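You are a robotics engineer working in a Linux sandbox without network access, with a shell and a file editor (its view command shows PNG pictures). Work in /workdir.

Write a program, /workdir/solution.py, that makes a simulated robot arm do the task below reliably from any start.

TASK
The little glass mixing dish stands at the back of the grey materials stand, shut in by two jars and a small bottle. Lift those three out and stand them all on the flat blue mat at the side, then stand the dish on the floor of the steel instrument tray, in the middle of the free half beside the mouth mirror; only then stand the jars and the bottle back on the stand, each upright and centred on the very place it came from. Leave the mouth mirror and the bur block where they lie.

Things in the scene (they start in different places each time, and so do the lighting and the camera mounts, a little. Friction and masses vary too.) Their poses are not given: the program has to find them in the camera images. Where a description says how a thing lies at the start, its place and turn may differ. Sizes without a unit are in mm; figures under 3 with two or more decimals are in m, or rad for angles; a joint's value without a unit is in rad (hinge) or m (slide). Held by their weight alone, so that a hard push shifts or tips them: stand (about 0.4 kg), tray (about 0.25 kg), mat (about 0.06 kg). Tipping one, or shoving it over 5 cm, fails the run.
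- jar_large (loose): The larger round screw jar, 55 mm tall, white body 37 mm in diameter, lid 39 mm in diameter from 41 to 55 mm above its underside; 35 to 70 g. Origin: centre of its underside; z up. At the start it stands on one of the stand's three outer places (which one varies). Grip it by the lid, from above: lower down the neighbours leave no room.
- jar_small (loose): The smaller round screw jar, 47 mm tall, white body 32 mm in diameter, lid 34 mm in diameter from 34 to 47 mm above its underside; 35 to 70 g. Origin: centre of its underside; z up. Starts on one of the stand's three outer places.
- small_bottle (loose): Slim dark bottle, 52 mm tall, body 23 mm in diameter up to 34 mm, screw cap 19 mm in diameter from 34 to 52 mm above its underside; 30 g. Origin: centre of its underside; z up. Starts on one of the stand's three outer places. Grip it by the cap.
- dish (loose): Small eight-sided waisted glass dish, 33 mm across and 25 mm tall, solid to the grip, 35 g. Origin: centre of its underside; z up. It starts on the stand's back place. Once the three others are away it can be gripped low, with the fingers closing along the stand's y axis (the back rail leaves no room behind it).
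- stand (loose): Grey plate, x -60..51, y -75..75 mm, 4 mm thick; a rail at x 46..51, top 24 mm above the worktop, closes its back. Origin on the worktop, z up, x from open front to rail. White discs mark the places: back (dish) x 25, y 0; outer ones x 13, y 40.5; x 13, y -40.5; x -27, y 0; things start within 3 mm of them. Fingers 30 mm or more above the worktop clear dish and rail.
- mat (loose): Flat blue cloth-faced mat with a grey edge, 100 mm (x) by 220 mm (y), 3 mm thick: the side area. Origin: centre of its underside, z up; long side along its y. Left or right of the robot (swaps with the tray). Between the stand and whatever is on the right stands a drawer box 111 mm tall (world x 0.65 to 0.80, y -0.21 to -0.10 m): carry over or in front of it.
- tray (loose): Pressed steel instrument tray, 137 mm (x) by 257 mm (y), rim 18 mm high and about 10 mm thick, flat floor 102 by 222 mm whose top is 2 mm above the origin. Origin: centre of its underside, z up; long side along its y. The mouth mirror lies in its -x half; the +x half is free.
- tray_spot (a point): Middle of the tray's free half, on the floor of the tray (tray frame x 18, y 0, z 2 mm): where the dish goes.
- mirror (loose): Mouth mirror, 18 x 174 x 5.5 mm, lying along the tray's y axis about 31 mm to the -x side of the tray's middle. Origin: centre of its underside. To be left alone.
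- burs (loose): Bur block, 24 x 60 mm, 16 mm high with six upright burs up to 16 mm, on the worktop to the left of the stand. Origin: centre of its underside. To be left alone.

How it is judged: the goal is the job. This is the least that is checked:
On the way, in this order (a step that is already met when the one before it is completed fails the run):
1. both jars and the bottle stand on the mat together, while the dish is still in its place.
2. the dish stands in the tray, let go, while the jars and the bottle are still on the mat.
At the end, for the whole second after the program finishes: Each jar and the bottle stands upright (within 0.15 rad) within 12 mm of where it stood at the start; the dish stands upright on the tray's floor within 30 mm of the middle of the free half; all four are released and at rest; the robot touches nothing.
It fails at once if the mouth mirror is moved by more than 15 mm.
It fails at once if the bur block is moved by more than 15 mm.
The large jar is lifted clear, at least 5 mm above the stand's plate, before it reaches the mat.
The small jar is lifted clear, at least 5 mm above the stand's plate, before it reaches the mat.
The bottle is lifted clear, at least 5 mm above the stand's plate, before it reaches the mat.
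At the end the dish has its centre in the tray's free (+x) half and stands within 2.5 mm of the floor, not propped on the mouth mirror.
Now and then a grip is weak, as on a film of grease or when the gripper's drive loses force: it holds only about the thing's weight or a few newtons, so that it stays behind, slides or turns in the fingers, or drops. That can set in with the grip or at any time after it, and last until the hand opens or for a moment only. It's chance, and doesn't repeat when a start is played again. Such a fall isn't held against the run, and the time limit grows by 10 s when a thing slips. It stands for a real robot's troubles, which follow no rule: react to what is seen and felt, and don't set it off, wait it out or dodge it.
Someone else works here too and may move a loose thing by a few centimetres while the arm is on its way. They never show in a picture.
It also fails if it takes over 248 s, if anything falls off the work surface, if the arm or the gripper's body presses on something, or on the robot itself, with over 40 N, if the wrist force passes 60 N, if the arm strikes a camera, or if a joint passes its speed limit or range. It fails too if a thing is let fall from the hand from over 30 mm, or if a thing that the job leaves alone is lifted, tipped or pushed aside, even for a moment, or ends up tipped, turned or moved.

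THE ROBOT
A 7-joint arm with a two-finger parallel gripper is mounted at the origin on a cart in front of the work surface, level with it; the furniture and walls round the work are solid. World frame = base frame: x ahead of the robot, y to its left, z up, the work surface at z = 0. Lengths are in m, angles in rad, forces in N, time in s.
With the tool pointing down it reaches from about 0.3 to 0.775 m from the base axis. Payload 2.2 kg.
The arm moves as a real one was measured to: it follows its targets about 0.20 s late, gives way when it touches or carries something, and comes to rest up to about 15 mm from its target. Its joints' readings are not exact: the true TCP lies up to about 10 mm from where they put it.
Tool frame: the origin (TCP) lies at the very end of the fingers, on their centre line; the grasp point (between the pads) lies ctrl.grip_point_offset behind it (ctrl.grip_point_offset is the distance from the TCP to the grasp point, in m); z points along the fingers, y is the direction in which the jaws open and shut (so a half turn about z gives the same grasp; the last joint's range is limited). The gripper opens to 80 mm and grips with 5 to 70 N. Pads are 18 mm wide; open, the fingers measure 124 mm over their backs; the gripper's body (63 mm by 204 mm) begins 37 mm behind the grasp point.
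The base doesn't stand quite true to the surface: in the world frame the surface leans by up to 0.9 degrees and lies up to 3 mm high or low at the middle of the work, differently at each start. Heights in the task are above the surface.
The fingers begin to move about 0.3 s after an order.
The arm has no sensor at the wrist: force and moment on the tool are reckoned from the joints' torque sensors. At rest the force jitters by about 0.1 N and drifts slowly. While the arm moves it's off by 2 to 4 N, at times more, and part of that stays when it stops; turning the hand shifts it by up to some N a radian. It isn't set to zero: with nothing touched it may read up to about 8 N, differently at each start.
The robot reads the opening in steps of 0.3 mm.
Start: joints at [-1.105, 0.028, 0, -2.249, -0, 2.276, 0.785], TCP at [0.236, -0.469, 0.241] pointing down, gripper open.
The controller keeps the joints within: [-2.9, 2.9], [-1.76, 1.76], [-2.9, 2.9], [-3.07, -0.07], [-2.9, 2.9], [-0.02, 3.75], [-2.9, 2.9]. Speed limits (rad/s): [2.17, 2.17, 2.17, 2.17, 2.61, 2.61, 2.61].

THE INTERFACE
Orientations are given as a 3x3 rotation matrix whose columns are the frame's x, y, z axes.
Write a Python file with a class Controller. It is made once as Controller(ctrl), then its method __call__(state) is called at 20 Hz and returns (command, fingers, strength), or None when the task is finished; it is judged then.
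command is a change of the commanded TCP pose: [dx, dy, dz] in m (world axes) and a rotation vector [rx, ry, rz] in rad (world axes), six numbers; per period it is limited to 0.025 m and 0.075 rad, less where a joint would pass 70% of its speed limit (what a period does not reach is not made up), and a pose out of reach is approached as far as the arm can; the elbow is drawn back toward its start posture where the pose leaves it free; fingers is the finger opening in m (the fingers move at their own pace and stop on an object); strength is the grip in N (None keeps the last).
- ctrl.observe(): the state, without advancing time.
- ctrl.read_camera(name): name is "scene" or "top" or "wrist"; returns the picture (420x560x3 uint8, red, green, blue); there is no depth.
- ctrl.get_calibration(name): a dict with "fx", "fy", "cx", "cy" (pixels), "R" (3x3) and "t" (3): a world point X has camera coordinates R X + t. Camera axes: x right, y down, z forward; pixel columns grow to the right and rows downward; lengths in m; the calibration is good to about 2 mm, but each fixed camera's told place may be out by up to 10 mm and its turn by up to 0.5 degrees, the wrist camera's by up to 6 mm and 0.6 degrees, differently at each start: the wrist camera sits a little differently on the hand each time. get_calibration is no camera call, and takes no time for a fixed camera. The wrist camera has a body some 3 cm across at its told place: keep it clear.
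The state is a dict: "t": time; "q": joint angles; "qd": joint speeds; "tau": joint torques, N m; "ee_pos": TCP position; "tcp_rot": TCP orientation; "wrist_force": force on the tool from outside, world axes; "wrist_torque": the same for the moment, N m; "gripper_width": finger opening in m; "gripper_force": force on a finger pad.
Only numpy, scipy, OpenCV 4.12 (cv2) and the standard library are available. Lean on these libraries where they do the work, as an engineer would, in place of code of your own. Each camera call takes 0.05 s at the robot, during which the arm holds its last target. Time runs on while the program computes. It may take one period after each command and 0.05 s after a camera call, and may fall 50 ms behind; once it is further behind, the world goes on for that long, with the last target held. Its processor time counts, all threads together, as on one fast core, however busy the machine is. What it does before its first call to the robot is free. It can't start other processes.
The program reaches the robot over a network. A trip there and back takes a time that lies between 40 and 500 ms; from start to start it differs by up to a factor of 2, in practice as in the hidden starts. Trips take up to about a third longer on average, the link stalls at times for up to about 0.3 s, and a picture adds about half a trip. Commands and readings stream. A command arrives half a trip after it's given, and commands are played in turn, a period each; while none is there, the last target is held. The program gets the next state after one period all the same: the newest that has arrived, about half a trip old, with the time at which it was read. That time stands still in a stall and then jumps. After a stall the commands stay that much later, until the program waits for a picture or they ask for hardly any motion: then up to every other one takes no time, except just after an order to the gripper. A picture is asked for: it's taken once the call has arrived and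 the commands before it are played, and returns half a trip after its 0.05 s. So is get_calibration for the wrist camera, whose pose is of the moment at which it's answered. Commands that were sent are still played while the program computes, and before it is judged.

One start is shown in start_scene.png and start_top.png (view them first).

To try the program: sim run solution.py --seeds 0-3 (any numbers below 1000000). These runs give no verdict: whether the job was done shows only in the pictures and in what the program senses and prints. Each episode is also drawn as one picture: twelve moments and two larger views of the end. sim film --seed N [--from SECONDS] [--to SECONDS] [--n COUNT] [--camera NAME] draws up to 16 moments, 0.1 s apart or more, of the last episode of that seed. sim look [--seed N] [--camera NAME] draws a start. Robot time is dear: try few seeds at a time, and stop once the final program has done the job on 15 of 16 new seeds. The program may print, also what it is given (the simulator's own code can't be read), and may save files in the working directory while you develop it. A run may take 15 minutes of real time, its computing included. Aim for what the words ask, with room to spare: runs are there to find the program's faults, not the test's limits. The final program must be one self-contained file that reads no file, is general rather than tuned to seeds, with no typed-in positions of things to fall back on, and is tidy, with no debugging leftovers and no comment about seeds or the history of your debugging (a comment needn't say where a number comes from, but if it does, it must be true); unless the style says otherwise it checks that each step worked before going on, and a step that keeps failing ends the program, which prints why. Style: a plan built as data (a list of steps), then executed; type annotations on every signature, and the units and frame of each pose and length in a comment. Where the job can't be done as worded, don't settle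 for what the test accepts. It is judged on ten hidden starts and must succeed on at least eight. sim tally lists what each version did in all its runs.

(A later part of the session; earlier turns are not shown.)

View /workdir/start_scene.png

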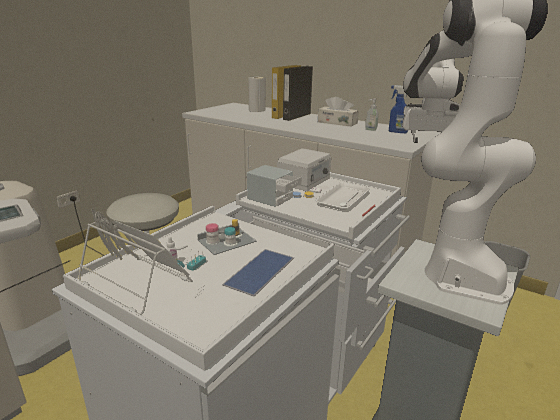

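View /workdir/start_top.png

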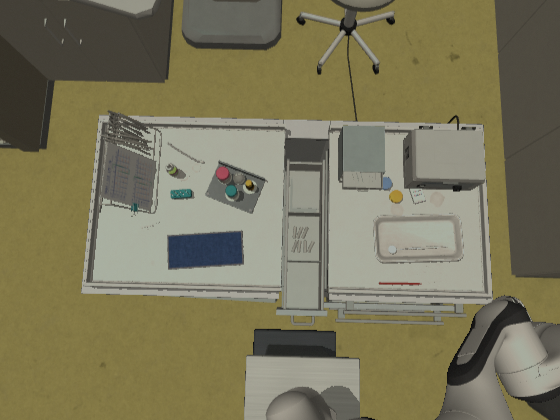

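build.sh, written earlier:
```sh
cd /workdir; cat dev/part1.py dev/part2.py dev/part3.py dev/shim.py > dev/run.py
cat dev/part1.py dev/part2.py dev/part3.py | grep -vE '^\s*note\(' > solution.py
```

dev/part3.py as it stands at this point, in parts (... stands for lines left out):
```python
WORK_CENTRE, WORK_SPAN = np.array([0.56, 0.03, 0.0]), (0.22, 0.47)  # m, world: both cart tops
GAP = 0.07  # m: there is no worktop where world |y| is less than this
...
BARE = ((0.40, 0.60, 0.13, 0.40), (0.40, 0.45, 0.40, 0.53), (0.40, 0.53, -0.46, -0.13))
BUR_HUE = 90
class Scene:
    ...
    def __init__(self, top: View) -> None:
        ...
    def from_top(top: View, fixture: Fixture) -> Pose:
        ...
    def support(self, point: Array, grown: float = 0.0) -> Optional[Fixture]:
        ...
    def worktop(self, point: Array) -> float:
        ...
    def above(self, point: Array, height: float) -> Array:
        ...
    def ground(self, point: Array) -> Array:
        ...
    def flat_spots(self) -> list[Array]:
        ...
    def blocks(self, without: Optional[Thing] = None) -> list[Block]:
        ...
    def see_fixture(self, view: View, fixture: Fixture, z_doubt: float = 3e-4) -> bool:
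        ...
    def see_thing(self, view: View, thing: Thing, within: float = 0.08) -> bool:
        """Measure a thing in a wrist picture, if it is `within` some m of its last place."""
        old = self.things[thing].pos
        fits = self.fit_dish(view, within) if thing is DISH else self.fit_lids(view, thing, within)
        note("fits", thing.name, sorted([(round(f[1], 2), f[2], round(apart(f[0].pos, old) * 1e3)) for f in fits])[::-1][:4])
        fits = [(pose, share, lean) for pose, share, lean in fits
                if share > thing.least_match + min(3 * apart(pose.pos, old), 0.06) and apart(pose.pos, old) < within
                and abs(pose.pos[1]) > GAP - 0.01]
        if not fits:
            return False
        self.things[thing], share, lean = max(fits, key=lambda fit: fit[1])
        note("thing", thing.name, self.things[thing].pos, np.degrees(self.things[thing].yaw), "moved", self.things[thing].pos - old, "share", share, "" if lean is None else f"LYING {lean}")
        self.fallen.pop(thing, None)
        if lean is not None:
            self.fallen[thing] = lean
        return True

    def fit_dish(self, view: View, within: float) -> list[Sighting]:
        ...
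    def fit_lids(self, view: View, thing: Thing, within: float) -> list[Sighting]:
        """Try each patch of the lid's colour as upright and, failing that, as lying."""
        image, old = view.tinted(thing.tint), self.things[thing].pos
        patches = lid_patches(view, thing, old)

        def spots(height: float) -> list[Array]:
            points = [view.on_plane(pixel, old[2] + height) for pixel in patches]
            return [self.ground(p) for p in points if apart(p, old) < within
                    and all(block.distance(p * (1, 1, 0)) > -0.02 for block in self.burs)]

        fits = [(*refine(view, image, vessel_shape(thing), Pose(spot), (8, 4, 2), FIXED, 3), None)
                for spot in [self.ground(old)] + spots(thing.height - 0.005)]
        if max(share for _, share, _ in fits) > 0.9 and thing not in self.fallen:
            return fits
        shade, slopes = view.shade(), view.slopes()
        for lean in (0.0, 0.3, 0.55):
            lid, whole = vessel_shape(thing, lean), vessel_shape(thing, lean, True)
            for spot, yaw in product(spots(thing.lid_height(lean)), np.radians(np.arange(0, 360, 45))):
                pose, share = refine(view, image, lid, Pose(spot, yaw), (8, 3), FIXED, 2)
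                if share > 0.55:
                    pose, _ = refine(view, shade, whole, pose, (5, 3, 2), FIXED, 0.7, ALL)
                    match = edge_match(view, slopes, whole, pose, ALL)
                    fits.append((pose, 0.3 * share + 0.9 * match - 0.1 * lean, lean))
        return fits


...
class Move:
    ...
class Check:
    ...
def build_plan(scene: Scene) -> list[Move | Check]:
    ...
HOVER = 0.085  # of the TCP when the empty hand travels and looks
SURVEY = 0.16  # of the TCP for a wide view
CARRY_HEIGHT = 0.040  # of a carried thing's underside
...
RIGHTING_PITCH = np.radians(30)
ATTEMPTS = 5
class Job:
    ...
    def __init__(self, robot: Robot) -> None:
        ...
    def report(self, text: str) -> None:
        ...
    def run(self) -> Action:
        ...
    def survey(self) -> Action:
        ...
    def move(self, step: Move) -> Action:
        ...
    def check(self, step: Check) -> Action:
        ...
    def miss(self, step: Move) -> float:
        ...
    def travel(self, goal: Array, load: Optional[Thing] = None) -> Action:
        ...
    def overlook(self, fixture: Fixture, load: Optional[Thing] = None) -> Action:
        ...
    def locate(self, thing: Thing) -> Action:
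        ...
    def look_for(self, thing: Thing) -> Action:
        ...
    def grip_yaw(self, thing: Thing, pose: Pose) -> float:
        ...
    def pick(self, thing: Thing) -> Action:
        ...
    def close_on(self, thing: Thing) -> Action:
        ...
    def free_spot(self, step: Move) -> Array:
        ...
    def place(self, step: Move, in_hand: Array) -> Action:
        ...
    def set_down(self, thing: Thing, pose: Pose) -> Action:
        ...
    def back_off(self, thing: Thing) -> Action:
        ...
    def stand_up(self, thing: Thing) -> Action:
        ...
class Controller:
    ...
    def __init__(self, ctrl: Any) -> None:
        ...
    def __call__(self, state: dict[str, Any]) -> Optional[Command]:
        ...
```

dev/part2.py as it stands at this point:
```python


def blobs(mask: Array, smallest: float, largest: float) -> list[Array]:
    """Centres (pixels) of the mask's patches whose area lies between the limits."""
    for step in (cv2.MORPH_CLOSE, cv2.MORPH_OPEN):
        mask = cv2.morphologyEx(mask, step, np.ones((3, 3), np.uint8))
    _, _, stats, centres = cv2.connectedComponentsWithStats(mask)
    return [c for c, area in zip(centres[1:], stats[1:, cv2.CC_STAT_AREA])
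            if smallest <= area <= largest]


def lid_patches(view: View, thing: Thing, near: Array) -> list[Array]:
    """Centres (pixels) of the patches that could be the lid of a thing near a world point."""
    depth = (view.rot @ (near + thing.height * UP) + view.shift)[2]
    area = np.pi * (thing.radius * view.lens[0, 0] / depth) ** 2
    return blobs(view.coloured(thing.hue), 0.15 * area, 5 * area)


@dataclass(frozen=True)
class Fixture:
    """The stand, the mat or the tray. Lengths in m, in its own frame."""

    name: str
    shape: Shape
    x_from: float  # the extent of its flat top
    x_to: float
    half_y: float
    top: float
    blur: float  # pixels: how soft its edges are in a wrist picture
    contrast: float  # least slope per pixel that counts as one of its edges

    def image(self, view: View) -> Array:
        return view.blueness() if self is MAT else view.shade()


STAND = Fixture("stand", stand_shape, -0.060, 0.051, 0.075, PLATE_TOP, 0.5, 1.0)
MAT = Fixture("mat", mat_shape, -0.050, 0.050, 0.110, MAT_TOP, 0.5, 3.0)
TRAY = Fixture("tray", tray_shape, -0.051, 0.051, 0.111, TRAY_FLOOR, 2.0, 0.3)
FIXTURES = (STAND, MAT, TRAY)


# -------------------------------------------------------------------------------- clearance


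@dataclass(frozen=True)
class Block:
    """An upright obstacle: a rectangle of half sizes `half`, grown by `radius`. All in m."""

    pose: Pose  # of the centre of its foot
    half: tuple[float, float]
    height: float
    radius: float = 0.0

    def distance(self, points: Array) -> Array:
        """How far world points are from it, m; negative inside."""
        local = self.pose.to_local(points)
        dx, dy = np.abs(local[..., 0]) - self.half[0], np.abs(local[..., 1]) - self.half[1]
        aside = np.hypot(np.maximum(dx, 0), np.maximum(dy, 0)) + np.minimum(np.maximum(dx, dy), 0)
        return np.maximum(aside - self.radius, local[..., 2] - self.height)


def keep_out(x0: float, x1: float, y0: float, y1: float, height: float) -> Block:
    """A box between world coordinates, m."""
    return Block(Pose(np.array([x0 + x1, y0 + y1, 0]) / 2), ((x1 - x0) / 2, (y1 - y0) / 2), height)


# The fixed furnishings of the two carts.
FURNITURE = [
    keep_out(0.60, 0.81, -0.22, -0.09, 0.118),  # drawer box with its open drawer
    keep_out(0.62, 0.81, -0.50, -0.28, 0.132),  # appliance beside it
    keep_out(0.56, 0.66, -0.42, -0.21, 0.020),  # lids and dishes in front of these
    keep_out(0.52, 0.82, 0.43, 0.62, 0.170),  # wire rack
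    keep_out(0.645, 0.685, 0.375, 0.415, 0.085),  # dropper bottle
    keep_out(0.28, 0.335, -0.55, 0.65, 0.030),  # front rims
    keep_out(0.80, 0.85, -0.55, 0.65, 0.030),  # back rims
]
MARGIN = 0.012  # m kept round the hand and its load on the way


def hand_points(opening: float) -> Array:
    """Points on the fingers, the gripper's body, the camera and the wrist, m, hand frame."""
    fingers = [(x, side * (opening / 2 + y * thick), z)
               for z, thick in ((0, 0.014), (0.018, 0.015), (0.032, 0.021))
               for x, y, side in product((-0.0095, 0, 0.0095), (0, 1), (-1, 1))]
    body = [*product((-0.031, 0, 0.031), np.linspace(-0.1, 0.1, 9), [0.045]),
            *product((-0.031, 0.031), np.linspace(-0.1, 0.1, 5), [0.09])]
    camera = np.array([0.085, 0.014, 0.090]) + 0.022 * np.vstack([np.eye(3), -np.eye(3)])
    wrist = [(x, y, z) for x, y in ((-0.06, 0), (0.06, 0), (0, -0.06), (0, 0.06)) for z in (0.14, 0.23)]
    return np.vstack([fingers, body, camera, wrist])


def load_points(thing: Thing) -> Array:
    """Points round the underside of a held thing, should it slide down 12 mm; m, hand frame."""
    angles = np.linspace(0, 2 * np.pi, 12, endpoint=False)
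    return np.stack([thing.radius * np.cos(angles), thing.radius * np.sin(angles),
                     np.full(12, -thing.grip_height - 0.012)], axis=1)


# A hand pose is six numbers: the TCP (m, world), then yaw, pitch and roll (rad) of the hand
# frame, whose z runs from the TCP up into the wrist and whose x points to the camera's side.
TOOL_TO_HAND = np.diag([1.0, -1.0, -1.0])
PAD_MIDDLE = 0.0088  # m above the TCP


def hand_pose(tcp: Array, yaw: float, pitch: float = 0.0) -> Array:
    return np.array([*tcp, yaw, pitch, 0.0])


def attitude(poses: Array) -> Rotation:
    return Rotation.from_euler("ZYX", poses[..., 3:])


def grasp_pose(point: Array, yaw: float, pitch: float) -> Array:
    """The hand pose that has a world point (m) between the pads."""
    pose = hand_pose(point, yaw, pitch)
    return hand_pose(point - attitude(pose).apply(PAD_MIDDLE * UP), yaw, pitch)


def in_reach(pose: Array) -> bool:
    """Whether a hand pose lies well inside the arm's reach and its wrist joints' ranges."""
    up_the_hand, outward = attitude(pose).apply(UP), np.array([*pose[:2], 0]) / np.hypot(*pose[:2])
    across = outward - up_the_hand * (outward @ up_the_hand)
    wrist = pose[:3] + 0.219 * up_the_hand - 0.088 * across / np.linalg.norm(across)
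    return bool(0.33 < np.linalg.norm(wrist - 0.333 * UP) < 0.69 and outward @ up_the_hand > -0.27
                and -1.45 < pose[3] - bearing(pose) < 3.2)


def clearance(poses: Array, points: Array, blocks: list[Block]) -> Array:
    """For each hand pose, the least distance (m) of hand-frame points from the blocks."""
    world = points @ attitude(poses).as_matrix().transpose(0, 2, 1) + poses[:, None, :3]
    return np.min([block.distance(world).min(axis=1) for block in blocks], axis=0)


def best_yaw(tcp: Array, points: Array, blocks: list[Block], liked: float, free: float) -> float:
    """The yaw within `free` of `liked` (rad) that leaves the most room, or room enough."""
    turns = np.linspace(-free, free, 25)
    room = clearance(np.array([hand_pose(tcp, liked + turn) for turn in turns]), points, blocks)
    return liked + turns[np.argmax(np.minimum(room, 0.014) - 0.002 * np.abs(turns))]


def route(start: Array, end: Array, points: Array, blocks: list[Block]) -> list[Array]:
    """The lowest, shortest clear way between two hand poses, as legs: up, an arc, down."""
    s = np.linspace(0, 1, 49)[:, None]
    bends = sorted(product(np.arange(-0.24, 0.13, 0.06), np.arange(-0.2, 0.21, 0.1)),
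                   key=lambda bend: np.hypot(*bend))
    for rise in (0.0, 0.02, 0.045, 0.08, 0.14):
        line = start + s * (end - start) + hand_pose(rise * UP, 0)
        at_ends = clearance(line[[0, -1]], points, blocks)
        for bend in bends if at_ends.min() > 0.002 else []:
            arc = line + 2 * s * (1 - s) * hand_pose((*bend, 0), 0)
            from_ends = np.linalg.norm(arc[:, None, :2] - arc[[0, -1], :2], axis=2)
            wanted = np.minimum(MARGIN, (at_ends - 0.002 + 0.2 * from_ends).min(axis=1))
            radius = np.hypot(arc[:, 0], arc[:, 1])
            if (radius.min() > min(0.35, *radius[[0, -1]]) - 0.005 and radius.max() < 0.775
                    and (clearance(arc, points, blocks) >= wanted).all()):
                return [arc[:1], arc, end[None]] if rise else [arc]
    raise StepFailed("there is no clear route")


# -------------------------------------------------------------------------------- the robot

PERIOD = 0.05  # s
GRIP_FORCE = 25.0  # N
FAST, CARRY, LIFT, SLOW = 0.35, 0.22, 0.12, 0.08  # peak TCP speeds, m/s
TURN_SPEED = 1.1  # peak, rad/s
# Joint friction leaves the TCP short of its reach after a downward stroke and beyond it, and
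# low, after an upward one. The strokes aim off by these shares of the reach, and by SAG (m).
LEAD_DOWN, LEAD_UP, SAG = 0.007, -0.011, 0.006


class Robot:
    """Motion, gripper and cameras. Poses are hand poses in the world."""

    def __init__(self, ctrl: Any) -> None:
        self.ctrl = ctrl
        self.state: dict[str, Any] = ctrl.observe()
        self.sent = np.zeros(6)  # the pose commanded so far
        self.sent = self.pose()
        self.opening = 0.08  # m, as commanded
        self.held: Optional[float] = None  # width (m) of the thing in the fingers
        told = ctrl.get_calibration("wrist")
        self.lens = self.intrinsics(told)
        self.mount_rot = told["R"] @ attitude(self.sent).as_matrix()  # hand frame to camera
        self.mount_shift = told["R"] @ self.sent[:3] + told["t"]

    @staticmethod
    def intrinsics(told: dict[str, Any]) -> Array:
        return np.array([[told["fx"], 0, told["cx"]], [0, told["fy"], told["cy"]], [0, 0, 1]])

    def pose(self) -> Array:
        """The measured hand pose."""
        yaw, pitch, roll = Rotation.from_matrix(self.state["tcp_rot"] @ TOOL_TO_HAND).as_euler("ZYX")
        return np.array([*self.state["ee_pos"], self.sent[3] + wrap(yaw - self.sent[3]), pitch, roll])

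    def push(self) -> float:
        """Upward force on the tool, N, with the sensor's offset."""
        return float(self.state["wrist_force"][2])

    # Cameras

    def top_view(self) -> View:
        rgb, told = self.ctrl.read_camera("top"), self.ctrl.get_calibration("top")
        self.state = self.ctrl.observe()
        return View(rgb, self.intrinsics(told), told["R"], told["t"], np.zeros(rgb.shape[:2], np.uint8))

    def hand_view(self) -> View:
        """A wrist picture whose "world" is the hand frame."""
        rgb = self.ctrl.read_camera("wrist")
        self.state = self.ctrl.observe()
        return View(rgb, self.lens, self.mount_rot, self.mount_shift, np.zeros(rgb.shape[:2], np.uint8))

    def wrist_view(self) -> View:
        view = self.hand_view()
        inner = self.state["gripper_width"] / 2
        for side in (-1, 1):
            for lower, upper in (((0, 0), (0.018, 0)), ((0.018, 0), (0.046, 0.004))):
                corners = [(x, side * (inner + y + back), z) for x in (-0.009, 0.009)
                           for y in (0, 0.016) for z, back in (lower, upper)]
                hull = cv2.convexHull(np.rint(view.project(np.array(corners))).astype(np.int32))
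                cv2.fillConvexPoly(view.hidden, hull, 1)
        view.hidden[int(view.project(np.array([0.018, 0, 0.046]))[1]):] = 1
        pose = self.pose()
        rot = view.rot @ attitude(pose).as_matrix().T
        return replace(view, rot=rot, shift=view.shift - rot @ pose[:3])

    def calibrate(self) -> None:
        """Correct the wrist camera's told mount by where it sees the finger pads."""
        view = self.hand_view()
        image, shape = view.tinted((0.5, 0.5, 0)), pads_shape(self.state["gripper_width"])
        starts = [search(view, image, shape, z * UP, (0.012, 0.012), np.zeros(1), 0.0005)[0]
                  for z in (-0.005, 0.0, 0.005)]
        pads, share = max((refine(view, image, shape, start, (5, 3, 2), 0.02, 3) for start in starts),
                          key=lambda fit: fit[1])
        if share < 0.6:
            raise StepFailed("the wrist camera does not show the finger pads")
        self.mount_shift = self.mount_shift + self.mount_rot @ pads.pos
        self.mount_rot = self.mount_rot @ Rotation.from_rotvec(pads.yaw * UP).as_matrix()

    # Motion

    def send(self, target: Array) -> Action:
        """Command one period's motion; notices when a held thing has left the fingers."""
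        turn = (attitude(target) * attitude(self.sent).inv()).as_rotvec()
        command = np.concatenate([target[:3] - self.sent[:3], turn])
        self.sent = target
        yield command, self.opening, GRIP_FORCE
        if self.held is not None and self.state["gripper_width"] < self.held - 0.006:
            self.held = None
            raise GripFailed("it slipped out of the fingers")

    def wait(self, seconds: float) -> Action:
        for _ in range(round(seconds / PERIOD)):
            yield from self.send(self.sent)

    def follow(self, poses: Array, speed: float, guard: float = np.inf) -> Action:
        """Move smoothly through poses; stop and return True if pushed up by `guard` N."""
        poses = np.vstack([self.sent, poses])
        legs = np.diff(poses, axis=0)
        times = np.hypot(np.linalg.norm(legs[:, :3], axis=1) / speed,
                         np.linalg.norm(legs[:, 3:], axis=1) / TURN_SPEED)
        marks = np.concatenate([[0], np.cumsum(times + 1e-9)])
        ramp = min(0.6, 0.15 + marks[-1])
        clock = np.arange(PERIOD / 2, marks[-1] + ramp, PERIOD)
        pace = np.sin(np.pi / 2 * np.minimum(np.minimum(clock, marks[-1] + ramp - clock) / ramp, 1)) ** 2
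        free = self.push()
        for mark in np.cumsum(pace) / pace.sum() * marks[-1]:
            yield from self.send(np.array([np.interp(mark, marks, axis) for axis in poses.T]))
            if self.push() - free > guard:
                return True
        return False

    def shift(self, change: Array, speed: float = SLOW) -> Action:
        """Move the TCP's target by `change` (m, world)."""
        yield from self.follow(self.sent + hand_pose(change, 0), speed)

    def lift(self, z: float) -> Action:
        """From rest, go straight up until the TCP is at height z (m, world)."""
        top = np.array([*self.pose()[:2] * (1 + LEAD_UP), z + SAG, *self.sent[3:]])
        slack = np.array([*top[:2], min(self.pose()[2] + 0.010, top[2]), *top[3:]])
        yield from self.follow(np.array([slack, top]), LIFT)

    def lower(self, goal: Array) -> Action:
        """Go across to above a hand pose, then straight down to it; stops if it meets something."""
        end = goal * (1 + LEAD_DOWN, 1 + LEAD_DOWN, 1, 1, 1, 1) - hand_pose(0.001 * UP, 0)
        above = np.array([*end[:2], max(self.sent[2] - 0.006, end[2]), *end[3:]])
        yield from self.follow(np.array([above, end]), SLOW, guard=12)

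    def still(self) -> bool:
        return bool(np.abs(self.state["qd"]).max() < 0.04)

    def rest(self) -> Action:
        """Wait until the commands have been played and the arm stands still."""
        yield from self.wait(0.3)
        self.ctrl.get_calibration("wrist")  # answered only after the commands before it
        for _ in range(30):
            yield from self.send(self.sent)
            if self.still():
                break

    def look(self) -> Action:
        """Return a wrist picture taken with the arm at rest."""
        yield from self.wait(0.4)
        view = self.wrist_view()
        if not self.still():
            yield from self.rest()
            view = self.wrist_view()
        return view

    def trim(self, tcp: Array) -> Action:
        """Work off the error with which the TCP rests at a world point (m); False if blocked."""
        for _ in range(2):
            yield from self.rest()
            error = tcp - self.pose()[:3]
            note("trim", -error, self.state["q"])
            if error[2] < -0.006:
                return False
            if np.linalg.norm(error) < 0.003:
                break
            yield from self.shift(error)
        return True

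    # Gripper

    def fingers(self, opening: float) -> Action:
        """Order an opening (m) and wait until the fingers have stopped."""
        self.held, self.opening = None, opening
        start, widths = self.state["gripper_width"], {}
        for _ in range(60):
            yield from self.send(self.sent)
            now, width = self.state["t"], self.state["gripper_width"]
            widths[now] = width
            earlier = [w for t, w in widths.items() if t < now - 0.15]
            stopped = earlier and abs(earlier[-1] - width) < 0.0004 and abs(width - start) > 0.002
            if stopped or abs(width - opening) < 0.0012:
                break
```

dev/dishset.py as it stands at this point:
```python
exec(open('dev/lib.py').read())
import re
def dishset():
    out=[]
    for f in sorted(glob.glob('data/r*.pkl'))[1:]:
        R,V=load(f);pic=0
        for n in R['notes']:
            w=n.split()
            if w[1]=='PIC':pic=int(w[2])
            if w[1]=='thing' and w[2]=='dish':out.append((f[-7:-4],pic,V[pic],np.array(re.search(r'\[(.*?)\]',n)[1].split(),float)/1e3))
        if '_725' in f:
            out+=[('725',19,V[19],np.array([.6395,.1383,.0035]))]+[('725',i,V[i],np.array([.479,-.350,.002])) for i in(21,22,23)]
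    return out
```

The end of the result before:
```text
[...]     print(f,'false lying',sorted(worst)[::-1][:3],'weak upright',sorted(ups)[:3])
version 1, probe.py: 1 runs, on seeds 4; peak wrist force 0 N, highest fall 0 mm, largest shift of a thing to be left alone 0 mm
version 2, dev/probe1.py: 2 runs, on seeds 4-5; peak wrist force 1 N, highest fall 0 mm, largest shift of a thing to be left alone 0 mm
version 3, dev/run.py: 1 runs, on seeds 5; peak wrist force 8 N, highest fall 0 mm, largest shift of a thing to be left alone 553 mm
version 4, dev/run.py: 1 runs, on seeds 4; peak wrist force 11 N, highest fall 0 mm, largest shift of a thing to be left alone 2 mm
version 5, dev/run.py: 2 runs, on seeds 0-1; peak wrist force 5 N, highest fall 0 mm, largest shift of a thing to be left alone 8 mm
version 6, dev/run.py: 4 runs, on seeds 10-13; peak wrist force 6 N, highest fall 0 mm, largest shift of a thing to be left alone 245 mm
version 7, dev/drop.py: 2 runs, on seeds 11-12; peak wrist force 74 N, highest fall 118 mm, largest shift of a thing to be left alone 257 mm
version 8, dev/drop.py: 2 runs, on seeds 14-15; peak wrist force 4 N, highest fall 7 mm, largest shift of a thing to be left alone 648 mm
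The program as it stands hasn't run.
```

```bash
cd /workdir && sh dev/build.sh && ls -t data/*.pkl | head -20 && cat dev/lib.py && python3 dev/t15.py $(ls -t data/*.pkl | head -8); sim --help; sim tally --help
```

```text
data/r2159017_955.pkl
data/r2159019_816.pkl
data/r2157250_725.pkl
data/r2152370_820.pkl
data/r2152301_851.pkl
data/r2152257_319.pkl
data/r2152109_725.pkl
data/r2145616_699.pkl
data/r2145596_318.pkl
data/r2143574_906.pkl
data/r2139820_868.pkl
data/p1_1_6397.pkl
data/p1_0_6586.pkl
import pickle,glob,time,sys
def note(*a):pass
for p in(1,2,3):exec(open(f'dev/part{p}.py').read())
def load(f):
    h=open(f,'rb');R=pickle.load(h)
    if not isinstance(R,dict):
        h.seek(0);R=dict(log=[],pics=[],notes=[])
        try:
            while 1:k,x=pickle.load(h);R[k].append(x)
        except EOFError:pass
    return R,[View(*p[2:]) for p in R['pics']]
def draw(im,v,shape,p,s=2,col=(0,255,0)):
    m,n=in_picture(v,shape(p.to_local(v.eye)),p)
    for a in m: cv2.circle(im,tuple(np.rint((a+.5)*s-.5).astype(int)),1,col,-1)
  LYING 8 large jar up 0.33 [(0.91, -29, 0, 0.0), (0.63, 150, 1, 0.0)] 0.24
  LYING 9 large jar up 0.17 [(0.88, -28, 0, 0.0), (0.55, 148, 1, 0.0)] 0.23
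  LYING 14 bottle up 0.41 [(0.99, 87, 4, 0.3), (0.67, -59, 28, 0.55), (0.67, -68, 3, 0.3), (0.52, -173, 8, 0.55)] 0.52
  LYING 15 bottle up 0.52 [(1.0, 85, 4, 0.3), (0.75, -94, 33, 0.0), (0.71, -78, 29, 0.55), (0.68, -81, 4, 0.3)] 0.77
  LYING 16 bottle up 0.7 [(0.98, 87, 4, 0.3), (0.89, 75, 11, 0.55), (0.74, 100, 5, 0.0), (0.71, -86, 35, 0.0)] 0.77
data/r2159017_955.pkl false lying [(0.65, 1.0, 10, 'large jar'), (0.61, 1.0, 5, 'bottle'), (0.6, 1.0, 5, 'small jar')] weak upright [(0.87, 7, 'large jar'), (0.9, 6, 'large jar'), (0.96, 12, 'bottle')]
  LYING 8 small jar up 0.0 [(0.75, 78, 2, 0.0), (0.53, -110, 2, 0.0)] 0.19
  LYING 9 small jar up 0.19 [(0.72, 73, 1, 0.0), (0.56, -105, 2, 0.0)] 0.24
  LYING 10 small jar up 0.17 [(0.84, 73, 0, 0.0), (0.59, -101, 1, 0.0)] 0.26
  LYING 11 small jar up 0.0 [(0.61, 70, 4, 0.3)] 0.21
  LYING 12 small jar up 0.0 [(0.8, 74, 1, 0.0), (0.62, -102, 1, 0.0)] 0.24
  LYING 14 small jar up 0.29 [(0.82, 74, 0, 0.0), (0.65, -103, 1, 0.0)] 0.25
  LYING 16 small jar up 0.29 [(0.81, 74, 0, 0.0), (0.66, -103, 0, 0.0)] 0.26
  LYING 18 small jar up 0.21 [(0.84, 74, 0, 0.0), (0.67, -106, 2, 0.0)] 0.25
  LYING 20 small jar up 0.17 [(0.81, 73, 0, 0.0), (0.63, -103, 1, 0.0)] 0.24
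data/r2159019_816.pkl false lying [(0.69, 1.0, 5, 'small jar'), (0.69, 1.0, 4, 'small jar'), (0.61, 0.9, 6, 'small jar')] weak upright [(0.9, 6, 'small jar'), (1.0, 4, 'bottle'), (1.0, 4, 'large jar')]
  LYING 8 bottle up 0.5 [(0.87, 126, 29, 0.0), (0.81, -51, 2, 0.0), (0.73, 127, 2, 0.0), (0.67, 38, 2, 0.0)] 0.87
  LYING 10 bottle up 0.55 [(0.89, 128, 0, 0.0), (0.74, -47, 33, 0.0), (0.61, 36, 3, 0.0), (0.61, -146, 3, 0.0)] 0.78
  LYING 11 bottle up 0.57 [(0.88, 127, 0, 0.0), (0.71, 129, 8, 0.3), (0.65, -47, 33, 0.0), (0.59, 32, 3, 0.0)] 0.68
  LYING 12 bottle up 0.62 [(0.95, 10, 0, 0.0), (0.67, -84, 1, 0.0), (0.66, -175, 35, 0.0), (0.62, 100, 1, 0.0)] 0.67
  LYING 13 bottle up 0.7 [(0.98, 18, 0, 0.0), (0.67, -165, 33, 0.0), (0.63, 107, 3, 0.0), (0.57, -66, 35, 0.0)] 0.81
  LYING 14 bottle up 0.7 [(0.91, 17, 1, 0.0), (0.66, -166, 33, 0.0), (0.6, 109, 2, 0.0), (0.59, -157, 26, 0.3)] 0.75
data/r2157250_725.pkl false lying [(0.78, 1.0, 26, 'large jar'), (0.76, 0.88, 21, 'large jar'), (0.74, 0.94, 22, 'small jar')] weak upright [(0.83, 19, 'large jar'), (0.88, 21, 'large jar'), (0.89, 5, 'bottle')]
data/r2152370_820.pkl false lying [(0.76, 1.0, 14, 'small jar'), (0.74, 1.0, 44, 'small jar'), (0.74, 0.9, 27, 'large jar')] weak upright [(0.81, 16, 'large jar'), (0.87, 18, 'large jar'), (0.88, 12, 'small jar')]
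data/r2152301_851.pkl false lying [(0.73, 0.94, 17, 'small jar'), (0.72, 0.94, 26, 'small jar'), (0.7, 1.0, 43, 'small jar')] weak upright [(0.77, 32, 'large jar'), (0.85, 11, 'large jar'), (0.88, 27, 'small jar')]
data/r2152257_319.pkl false lying [(0.79, 1.0, 18, 'small jar'), (0.76, 1.0, 41, 'small jar'), (0.73, 1.0, 41, 'large jar')] weak upright [(0.77, 36, 'large jar'), (0.81, 40, 'large jar'), (0.85, 6, 'large jar')]
data/r2152109_725.pkl false lying [(0.79, 1.0, 17, 'small jar'), (0.73, 1.0, 17, 'large jar'), (0.73, 1.0, 13, 'small jar')] weak upright [(0.85, 10, 'large jar'), (0.86, 5, 'bottle'), (0.94, 12, 'large jar')]
data/r2145616_699.pkl false lying [(0.72, 1.0, 9, 'small jar'), (0.71, 0.98, 39, 'small jar'), (0.7, 1.0, 10, 'large jar')] weak upright [(0.83, 29, 'large jar'), (0.87, 11, 'large jar'), (0.88, 35, 'small jar')]
usage: sim [-h] {run,look,film,tally} ...

positional arguments:
  {run,look,film,tally}

options:
  -h, --help            show this help message and exit
usage: sim tally [-h] [program]

positional arguments:
  program

options:
  -h, --help  show this help message and exit
```

```bash
cd /workdir && python3 - <<'E'
import re
def sub(f,a,b):
    s=open(f).read();assert s.count(a)==1,(f,a,s.count(a));open(f,'w').write(s.replace(a,b))
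sub('dev/part3.py','self.things[thing], share, lean = max(fits, key=lambda fit: fit[1])',
 'self.things[thing], _, lean = max(fits, key=lambda fit: fit[1] + 0.1 * (fit[2] is None))')
sub('dev/part3.py','"share", share, "" if','"share", _, "" if')
sub('dev/part3.py','> 0.9 and thing not in self.fallen','> 0.85 and thing not in self.fallen')
sub('dev/part2.py','np.linalg.norm(legs[:, 3:], axis=1) / TURN_SPEED)','np.linalg.norm(legs[:, 3:] / TURN_SPEEDS, axis=1))')
sub('dev/part2.py','TURN_SPEED = 1.1  # peak, rad/s','TURN_SPEEDS = np.array([1.1, 0.4, 0.4])  # peak rates of yaw, pitch and roll, rad/s')
sub('dev/part2.py','''            view = self.wrist_view()
        return view
''','''            view = self.wrist_view()
        # A command cut short by a joint's speed limit is not made up: count on from the arm.
        astray = np.abs(self.pose() - self.sent) > (0.025, 0.025, 0.02, 0.08, 0.05, 0.05)
        note("astray", astray, self.pose() - self.sent) if astray.any() else 0
        self.sent = np.where(astray, self.pose(), self.sent)
        return view
''')
E
sh dev/build.sh
python3 - <<'E'
import os;os.chdir('/workdir')
exec(open('dev/lib.py').read())
for f in sorted(glob.glob('data/r*.pkl'))[-9:]:
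    R,V=load(f);L=R['log']
    if not L: continue
    E=[]
    for st,sent,op in L:
        if np.abs(st['qd']).max()<.04:
            y,p,r=Rotation.from_matrix(st['tcp_rot']@TOOL_TO_HAND).as_euler('ZYX')
            E.append([*(st['ee_pos']-sent[:3]),wrap(y-sent[3]),p-sent[4],r-sent[5]])
    E=np.abs(np.array(E));print(f,np.round(np.percentile(E,50,axis=0),3),np.round(np.percentile(E,90,axis=0),3))
    ts={p[1]['t'] for p in R['pics']};E=[]
    T=np.array([l[0]['t'] for l in L])
    for p in R['pics'][1:]:
        st=p[1];i=np.searchsorted(T,st['t'])-1;sent=L[i][1]
        y,pp,r=Rotation.from_matrix(st['tcp_rot']@TOOL_TO_HAND).as_euler('ZYX')
        E.append([*(st['ee_pos']-sent[:3]),wrap(y-sent[3]),pp-sent[4],r-sent[5]])
    print('   at pics max',np.round(np.abs(E).max(axis=0),3))
E
```

```text
data/r2145596_318.pkl [0.005 0.003 0.005 0.007 0.009 0.012] [0.008 0.007 0.03  0.022 0.017 0.021]
   at pics max [0.008 0.006 0.007 0.024 0.023 0.025]
data/r2145616_699.pkl [0.006 0.003 0.005 0.008 0.011 0.009] [0.009 0.006 0.033 0.022 0.016 0.019]
   at pics max [0.008 0.006 0.007 0.025 0.023 0.024]
data/r2152109_725.pkl [0.005 0.002 0.005 0.007 0.011 0.007] [0.036 0.019 0.035 0.017 0.02  0.015]
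   at pics max [0.008 0.006 0.008 0.02  0.026 0.024]
data/r2152257_319.pkl [0.005 0.002 0.005 0.012 0.012 0.008] [0.009 0.006 0.031 0.023 0.017 0.014]
   at pics max [0.007 0.005 0.007 0.025 0.021 0.025]
data/r2152301_851.pkl [0.005 0.002 0.004 0.009 0.011 0.006] [0.008 0.005 0.029 0.02  0.016 0.013]
   at pics max [0.008 0.005 0.007 0.025 0.021 0.021]
data/r2152370_820.pkl [0.005 0.002 0.005 0.01  0.012 0.006] [0.008 0.006 0.028 0.021 0.015 0.015]
   at pics max [0.008 0.006 0.008 0.024 0.022 0.023]
data/r2157250_725.pkl [0.005 0.003 0.004 0.036 0.011 0.028] [0.02  0.012 0.033 0.127 0.033 0.048]
   at pics max [0.007 0.006 0.007 0.071 0.021 0.051]
data/r2159017_955.pkl [0.005 0.003 0.003 0.017 0.013 0.017] [0.022 0.008 0.026 0.154 0.074 0.098]
   at pics max [0.008 0.005 0.006 0.039 0.028 0.039]
data/r2159019_816.pkl [0.005 0.004 0.005 0.044 0.012 0.015] [0.008 0.007 0.031 0.286 0.029 0.038]
   at pics max [0.008 0.005 0.006 0.048 0.029 0.034]
```

```bash
cd /workdir && sed -i 's/> (0.025, 0.025, 0.02, 0.08, 0.05, 0.05)/> (0.025, 0.025, 0.02, 0.05, 0.05, 0.05)/' dev/part2.py && sh dev/build.sh && cat dev/run.py dev/tip.py > dev/drop.py && sim run dev/drop.py --seeds 15-16
```

```text
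seed 15: ran (208.04 s, 5.12 s of it while the program computed)
  peaks (forces smoothed over 0.04 s; joint_speed as a share of its limit): {'wrist_N': 18.35, 'joint_speed': 0.69}
  printed:
    saved data/r2162855_795
    tip small jar [ 0.45 -0.31  0.04 -1.42  0.7   0.  ]
     27.8 s  small jar: tipped
     37.5 s  standing the small jar up
     67.6 s  the small jar stands on the mat, 3.3 mm from its spot
    tip bottle [ 0.43 -0.2   0.04  1.06 -0.8   0.  ]
     84.3 s  bottle: tipped
     94.7 s  laying the bottle where it can be stood up
    115.5 s  standing the bottle up
    155.6 s  the bottle stands on the mat, 2.7 mm from its spot
    tip large jar [ 0.42 -0.4   0.04  0.45 -0.8   0.  ]
    172.7 s  large jar: tipped
    181.9 s  laying the large jar where it can be stood up
    184.9 s  large jar: the fingers are blocked
    188.0 s  laying the large jar where it can be stood up
    190.9 s  large jar: the fingers are blocked
    194.2 s  laying the large jar where it can be stood up
    197.2 s  large jar: the fingers are blocked
    200.3 s  laying the large jar where it can be stood up
    203.3 s  large jar: the fingers are blocked
    206.3 s  gave up: the large jar was not put on the mat: it does not stand on its spot
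seed 16: ran (84.69 s, 3.08 s of it while the program computed)
  peaks (forces smoothed over 0.04 s; joint_speed as a share of its limit): {'wrist_N': 7.93, 'joint_speed': 0.69}; upsets: ['mat was moved 20 mm at 5.9 s']
  printed:
    saved data/r2162870_980
    tip large jar [ 0.49  0.2   0.05 -0.46  0.7   0.  ]
     23.5 s  large jar: tipped
     31.6 s  standing the large jar up
     60.2 s  the large jar stands on the mat, 8.3 mm from its spot
    tip bottle [0.43 0.33 0.05 1.25 0.7  0.  ]
     74.5 s  bottle: tipped
     80.5 s  looking for the bottle
    Traceback (most recent call last):
      File "/workdir/dev/drop.py", line 1252, in __call__
        try:c=super().__call__(st)
              ~~~~~~~~~~~~~~~~^^^^
      File "/workdir/dev/drop.py", line 1226, in __call__
        return next(self.commands, None)
      File "/workdir/dev/drop.py", line 939, in run
        yield from self.move(step) if isinstance(step, Move) else self.check(step)
      File "/workdir/dev/drop.py", line 969, in move
        yield from self.locate(step.thing)
      File "/workdir/dev/drop.py", line 1039, in locate
        yield from self.look_for(thing)
      File "/workdir/dev/drop.py", line 1056, in look_for
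        if scene.see_thing(view, thing, 0.25):
           ~~~~~~~~~~~~~~~^^^^^^^^^^^^^^^^^^^
      File "/workdir/dev/drop.py", line 830, in see_thing
        note("fits", thing.name, sorted([(round(f[1], 2), f[2], round(apart(f[0].pos, old) * 1e3)) for f in fits])[::-1][:4])
                                 ~~~~~~^^^^^^^^^^^^^^^^^^^^^^^^^^^^^^^^^^^^^^^^^^^^^^^^^^^^^^^^^^^^^^^^^^^^^^^^^^^
    TypeError: '<' not supported between instances of 'float' and 'NoneType'
seed 15 drawn, picture: /workdir/pics/film_17_15.png
seed 16 drawn, picture: /workdir/pics/film_17_16.png
2 run
```

```bash
cd /workdir && sed -i 's/sorted(\[(round(f\[1\], 2), f\[2\], round/sorted([(round(f[1], 2), str(f[2]), round/' dev/part3.py && awk '$1>160' data/r2162855_795.txt | cut -c1-220 | head -50; grep -h astray data/r21628*.txt; tail -22 data/r2162870_980.txt | cut -c1-200; python3 - <<'E'
exec(open('dev/lib.py').read())
lim=np.array([2.17]*4+[2.61]*3)
for f in('data/r2162855_795.pkl','data/r2162870_980.pkl'):
    R,V=load(f);last=-9
    for st,sent,op in R['log']:
        s=np.abs(st['qd'])/lim
        if s.max()>.6 and st['t']-last>.3:last=st['t'];print(round(st['t'],1),s.argmax()+1,s.max().round(2),np.round(st['q'],2),np.round(sent,2))
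E
```

```text
161.53 PIC 21 wrist_view
161.53 fits large jar [(0.9, None, 2), (0.9, None, 2)]
161.53 thing large jar [662.1 241.    5.8] 4.91 moved [-2.1  0.1  0. ] share 0.90 
161.53 grip error [ 1.3 -2.9  0. ]
162.58 width 38.39 24.99
162.58 in hand [ -0.4   0.  -37.9]
163.57 PRINT tip large jar [ 420. -400.   40.  450. -800.    0.]
164.83 route 1 [656.1 235.5 145.6 174.    0.    0. ] [ 540.4  -80.2  135.2  309.9 -400.     0. ] [ 424.6 -396.   124.8  445.8 -800.     0. ]
172.74 PRINT 172.7 s  large jar: tipped
175.52 route 1 [ 422.6 -389.5   97.9  445.8 -800.     0. ] [ 424.5 -391.5   89.9   36.6 -400.     0. ] [ 426.5 -393.5   81.9 -372.6    0.     0. ]
179.32 PIC 22 wrist_view
179.32 fixture mat [ 458.8 -288.3   -3.9] 6.44 moved [-2.6 -1.2 -0.7] share [1.0, 1.0, 0.47, 0.37]
179.32 fits large jar [(0.83, 0.0, 56), (0.15, None, 29), (0.0, None, 0)]
179.32 thing large jar [ 367.6 -397.6   -3.9] 210.88 moved [-56.2  -3.1  -2.9] share 0.83 LYING 0.0
179.32 route 1 [ 426.5 -393.5   81.9 -372.6    0.     0. ] [ 397.1 -395.6   81.5   83.2    0.     0. ] [ 367.6 -397.6   81.2  539.     0.     0. ]
181.95 PIC 23 wrist_view
181.95 fits large jar [(0.78, 0.0, 1), (0.65, 0.0, 1), (0.0, None, 3), (0.0, None, 1)]
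181.95 thing large jar [ 367.2 -397.2   -3.9] 212.58 moved [-0.5  0.5 -0. ] share 0.78 LYING 0.0
181.95 PRINT 181.9 s  laying the large jar where it can be stood up
181.95 righting [ 367.2 -397.2    8.8  568.7    0.     0. ] [ 400.  -460.     8.9 2286.5    0.     0. ]
181.95 route 1 [ 367.6 -397.6   81.2  539.     0.     0. ] [ 367.4 -397.4   90.   553.8    0.     0. ] [ 367.2 -397.2   98.8  568.7    0.     0. ]
184.90 trim [1.6 4.4 9. ] [ -821.    535.      3.5 -2221.9    12.2  2748.2  -594.4]
184.90 PRINT 184.9 s  large jar: the fingers are blocked
188.03 PIC 24 wrist_view
188.03 fits large jar [(0.86, 0.0, 1), (0.74, 0.0, 1), (0.0, None, 14), (0.0, None, 2)]
188.03 thing large jar [ 366.5 -397.2   -3.9] 209.44 moved [-0.7 -0.   0. ] share 0.86 LYING 0.0
188.03 PRINT 188.0 s  laying the large jar where it can be stood up
188.03 righting [ 366.5 -397.2    8.8  513.8    0.     0. ] [ 400.  -460.     8.9 2286.5    0.     0. ]
188.03 route 1 [ 364.7 -388.5   97.2  568.7    0.     0. ] [ 365.6 -392.8   98.   541.3    0.     0. ] [ 366.5 -397.2   98.8  513.8    0.     0. ]
190.95 trim [0.3 3.1 9.1] [ -820.5   534.3    -0.7 -2223.3    12.2  2749.1  -576.9]
190.95 PRINT 190.9 s  large jar: the fingers are blocked
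194.20 PIC 25 wrist_view
194.20 fits large jar [(0.87, 0.0, 0), (0.84, 0.0, 0), (0.0, None, 14), (0.0, None, 3)]
194.20 thing large jar [ 366.6 -397.3   -3.9] 209.77 moved [ 0.1 -0.  -0. ] share 0.87 LYING 0.0
194.20 PRINT 194.2 s  laying the large jar where it can be stood up
194.20 righting [ 366.6 -397.3    8.8  519.5    0.     0. ] [ 400.  -460.     8.9 2286.5    0.     0. ]
194.20 route 1 [ 362.8 -389.8   97.2  513.8    0.     0. ] [ 364.7 -393.5   98.   516.7    0.     0. ] [ 366.6 -397.3   98.8  519.5    0.     0. ]
197.19 trim [0.3 3.  9.1] [ -820.5   534.6    -0.7 -2222.7    12.2  2748.9  -574.4]
197.19 PRINT 197.2 s  large jar: the fingers are blocked
200.33 PIC 26 wrist_view
200.33 fits large jar [(0.87, 0.0, 0), (0.87, 0.0, 0), (0.0, None, 11), (0.0, None, 4)]
200.33 thing large jar [ 366.3 -397.3   -3.9] 209.54 moved [-0.3 -0.1  0. ] share 0.87 LYING 0.0
200.33 PRINT 200.3 s  laying the large jar where it can be stood up
200.33 righting [ 366.3 -397.3    8.8  515.5    0.     0. ] [ 400.  -460.     8.9 2286.5    0.     0. ]
200.33 route 1 [ 362.9 -390.    97.2  519.5    0.     0. ] [ 364.6 -393.6   98.   517.5    0.     0. ] [ 366.3 -397.3   98.8  515.5    0.     0. ]
203.31 trim [0.5 3.2 9.1] [ -820.6   534.2    -0.7 -2223.4    12.2  2749.3  -574.4]
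203.31 PRINT 203.3 s  large jar: the fingers are blocked
206.34 PIC 27 wrist_view
206.34 fits large jar [(0.87, 0.0, 0), (0.72, 0.0, 1), (0.0, None, 12), (0.0, None, 3)]
206.34 thing large jar [ 366.4 -397.2   -3.9] 209.57 moved [ 0.1  0.2 -0. ] share 0.87 LYING 0.0
60.17 thing large jar [502.2 196.9   7.2] 15.96 moved [ 2.   5.8 -0. ] share 0.81 
60.17 PRINT  60.2 s  the large jar stands on the mat, 8.3 mm from its spot
60.17 route 1 [500.  190.   89.2 181.6   0.    0. ] [587.6 157.3  90.2 529.1   0.    0. ] [675.2 124.5  91.2 876.6   0.    0. ]
62.70 PIC 11 wrist_view
62.70 fixture stand [664.9 162.1   5.6] -5.18 moved [-3.1 -0.6 -0.6] share [0.75, 0.75, 0.39, 0.3]
62.70 fits bottle [(0.96, None, 0), (0.96, None, 0), (0.0, None, 27)]
62.70 thing bottle [672.2 123.9   9.6] -15.80 moved [-0.  -0.1 -0. ] share 0.96 
64.80 PIC 12 wrist_view
64.80 fits bottle [(0.95, None, 1), (0.91, None, 1), (0.0, None, 34)]
64.80 thing bottle [671.3 124.2   9.6] -10.05 moved [-0.9  0.4  0. ] share 0.95 
64.80 grip error [-0.4  1.2  0.3]
65.73 width 18.50 24.56
65.73 in hand [ -0.4  -0.  -37.3]
66.80 PRINT tip bottle [ 430.  330.   50. 1250.  700.    0.]
68.11 route 1 [663.5 124.  148.9 876.5   0.    0. ] [ 514.5  227.7  139.1 1063.6  350.     0. ] [ 425.5  331.4  129.4 1250.6  700.     0. ]
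74.45 PRINT  74.5 s  bottle: tipped
77.17 route 1 [ 423.4  324.5  105.4 1250.6  700.     0. ] [395.7 326.3  97.4 788.7 350.    0. ] [428.1 328.   89.4 326.9   0.    0. ]
80.52 PIC 13 wrist_view
80.52 fits bottle [(0.91, None, 84), (0.39, None, 47), (0.2, None, 24), (0.0, None, 0)]
80.52 PRINT  80.5 s  looking for the bottle
80.52 route 1 [428.1 328.   89.4 326.9   0.    0. ] [415.6 328.  126.9 163.4   0.    0. ] [403.1 328.  164.4   0.    0.    0. ]
82.30 PIC 14 wrist_view
89.5 7 0.6 [-0.61  0.25  0.23 -2.53  0.96  2.94 -0.85] [ 0.43 -0.2   0.08 -0.07 -0.09  0.  ]
89.9 7 0.61 [-0.39  0.25  0.   -2.55  0.54  2.95 -0.24] [ 0.43 -0.2   0.08 -0.2  -0.01  0.  ]
140.9 7 0.63 [-0.4   0.17  0.16 -2.62  0.83  2.92 -0.76] [ 0.42 -0.13  0.08 -0.   -0.06  0.  ]
141.2 7 0.67 [-0.25  0.17 -0.   -2.64  0.48  2.93 -0.21] [ 0.42 -0.13  0.08 -0.14 -0.    0.  ]
57.1 7 0.61 [ 0.04  0.33  0.39 -2.38  1.13  3.   -0.89] [ 0.5   0.19  0.1   0.62 -0.26  0.  ]
57.4 7 0.67 [ 0.33  0.33  0.1  -2.41  0.75  3.02 -0.29] [ 0.5   0.19  0.09  0.45 -0.16  0.  ]
```

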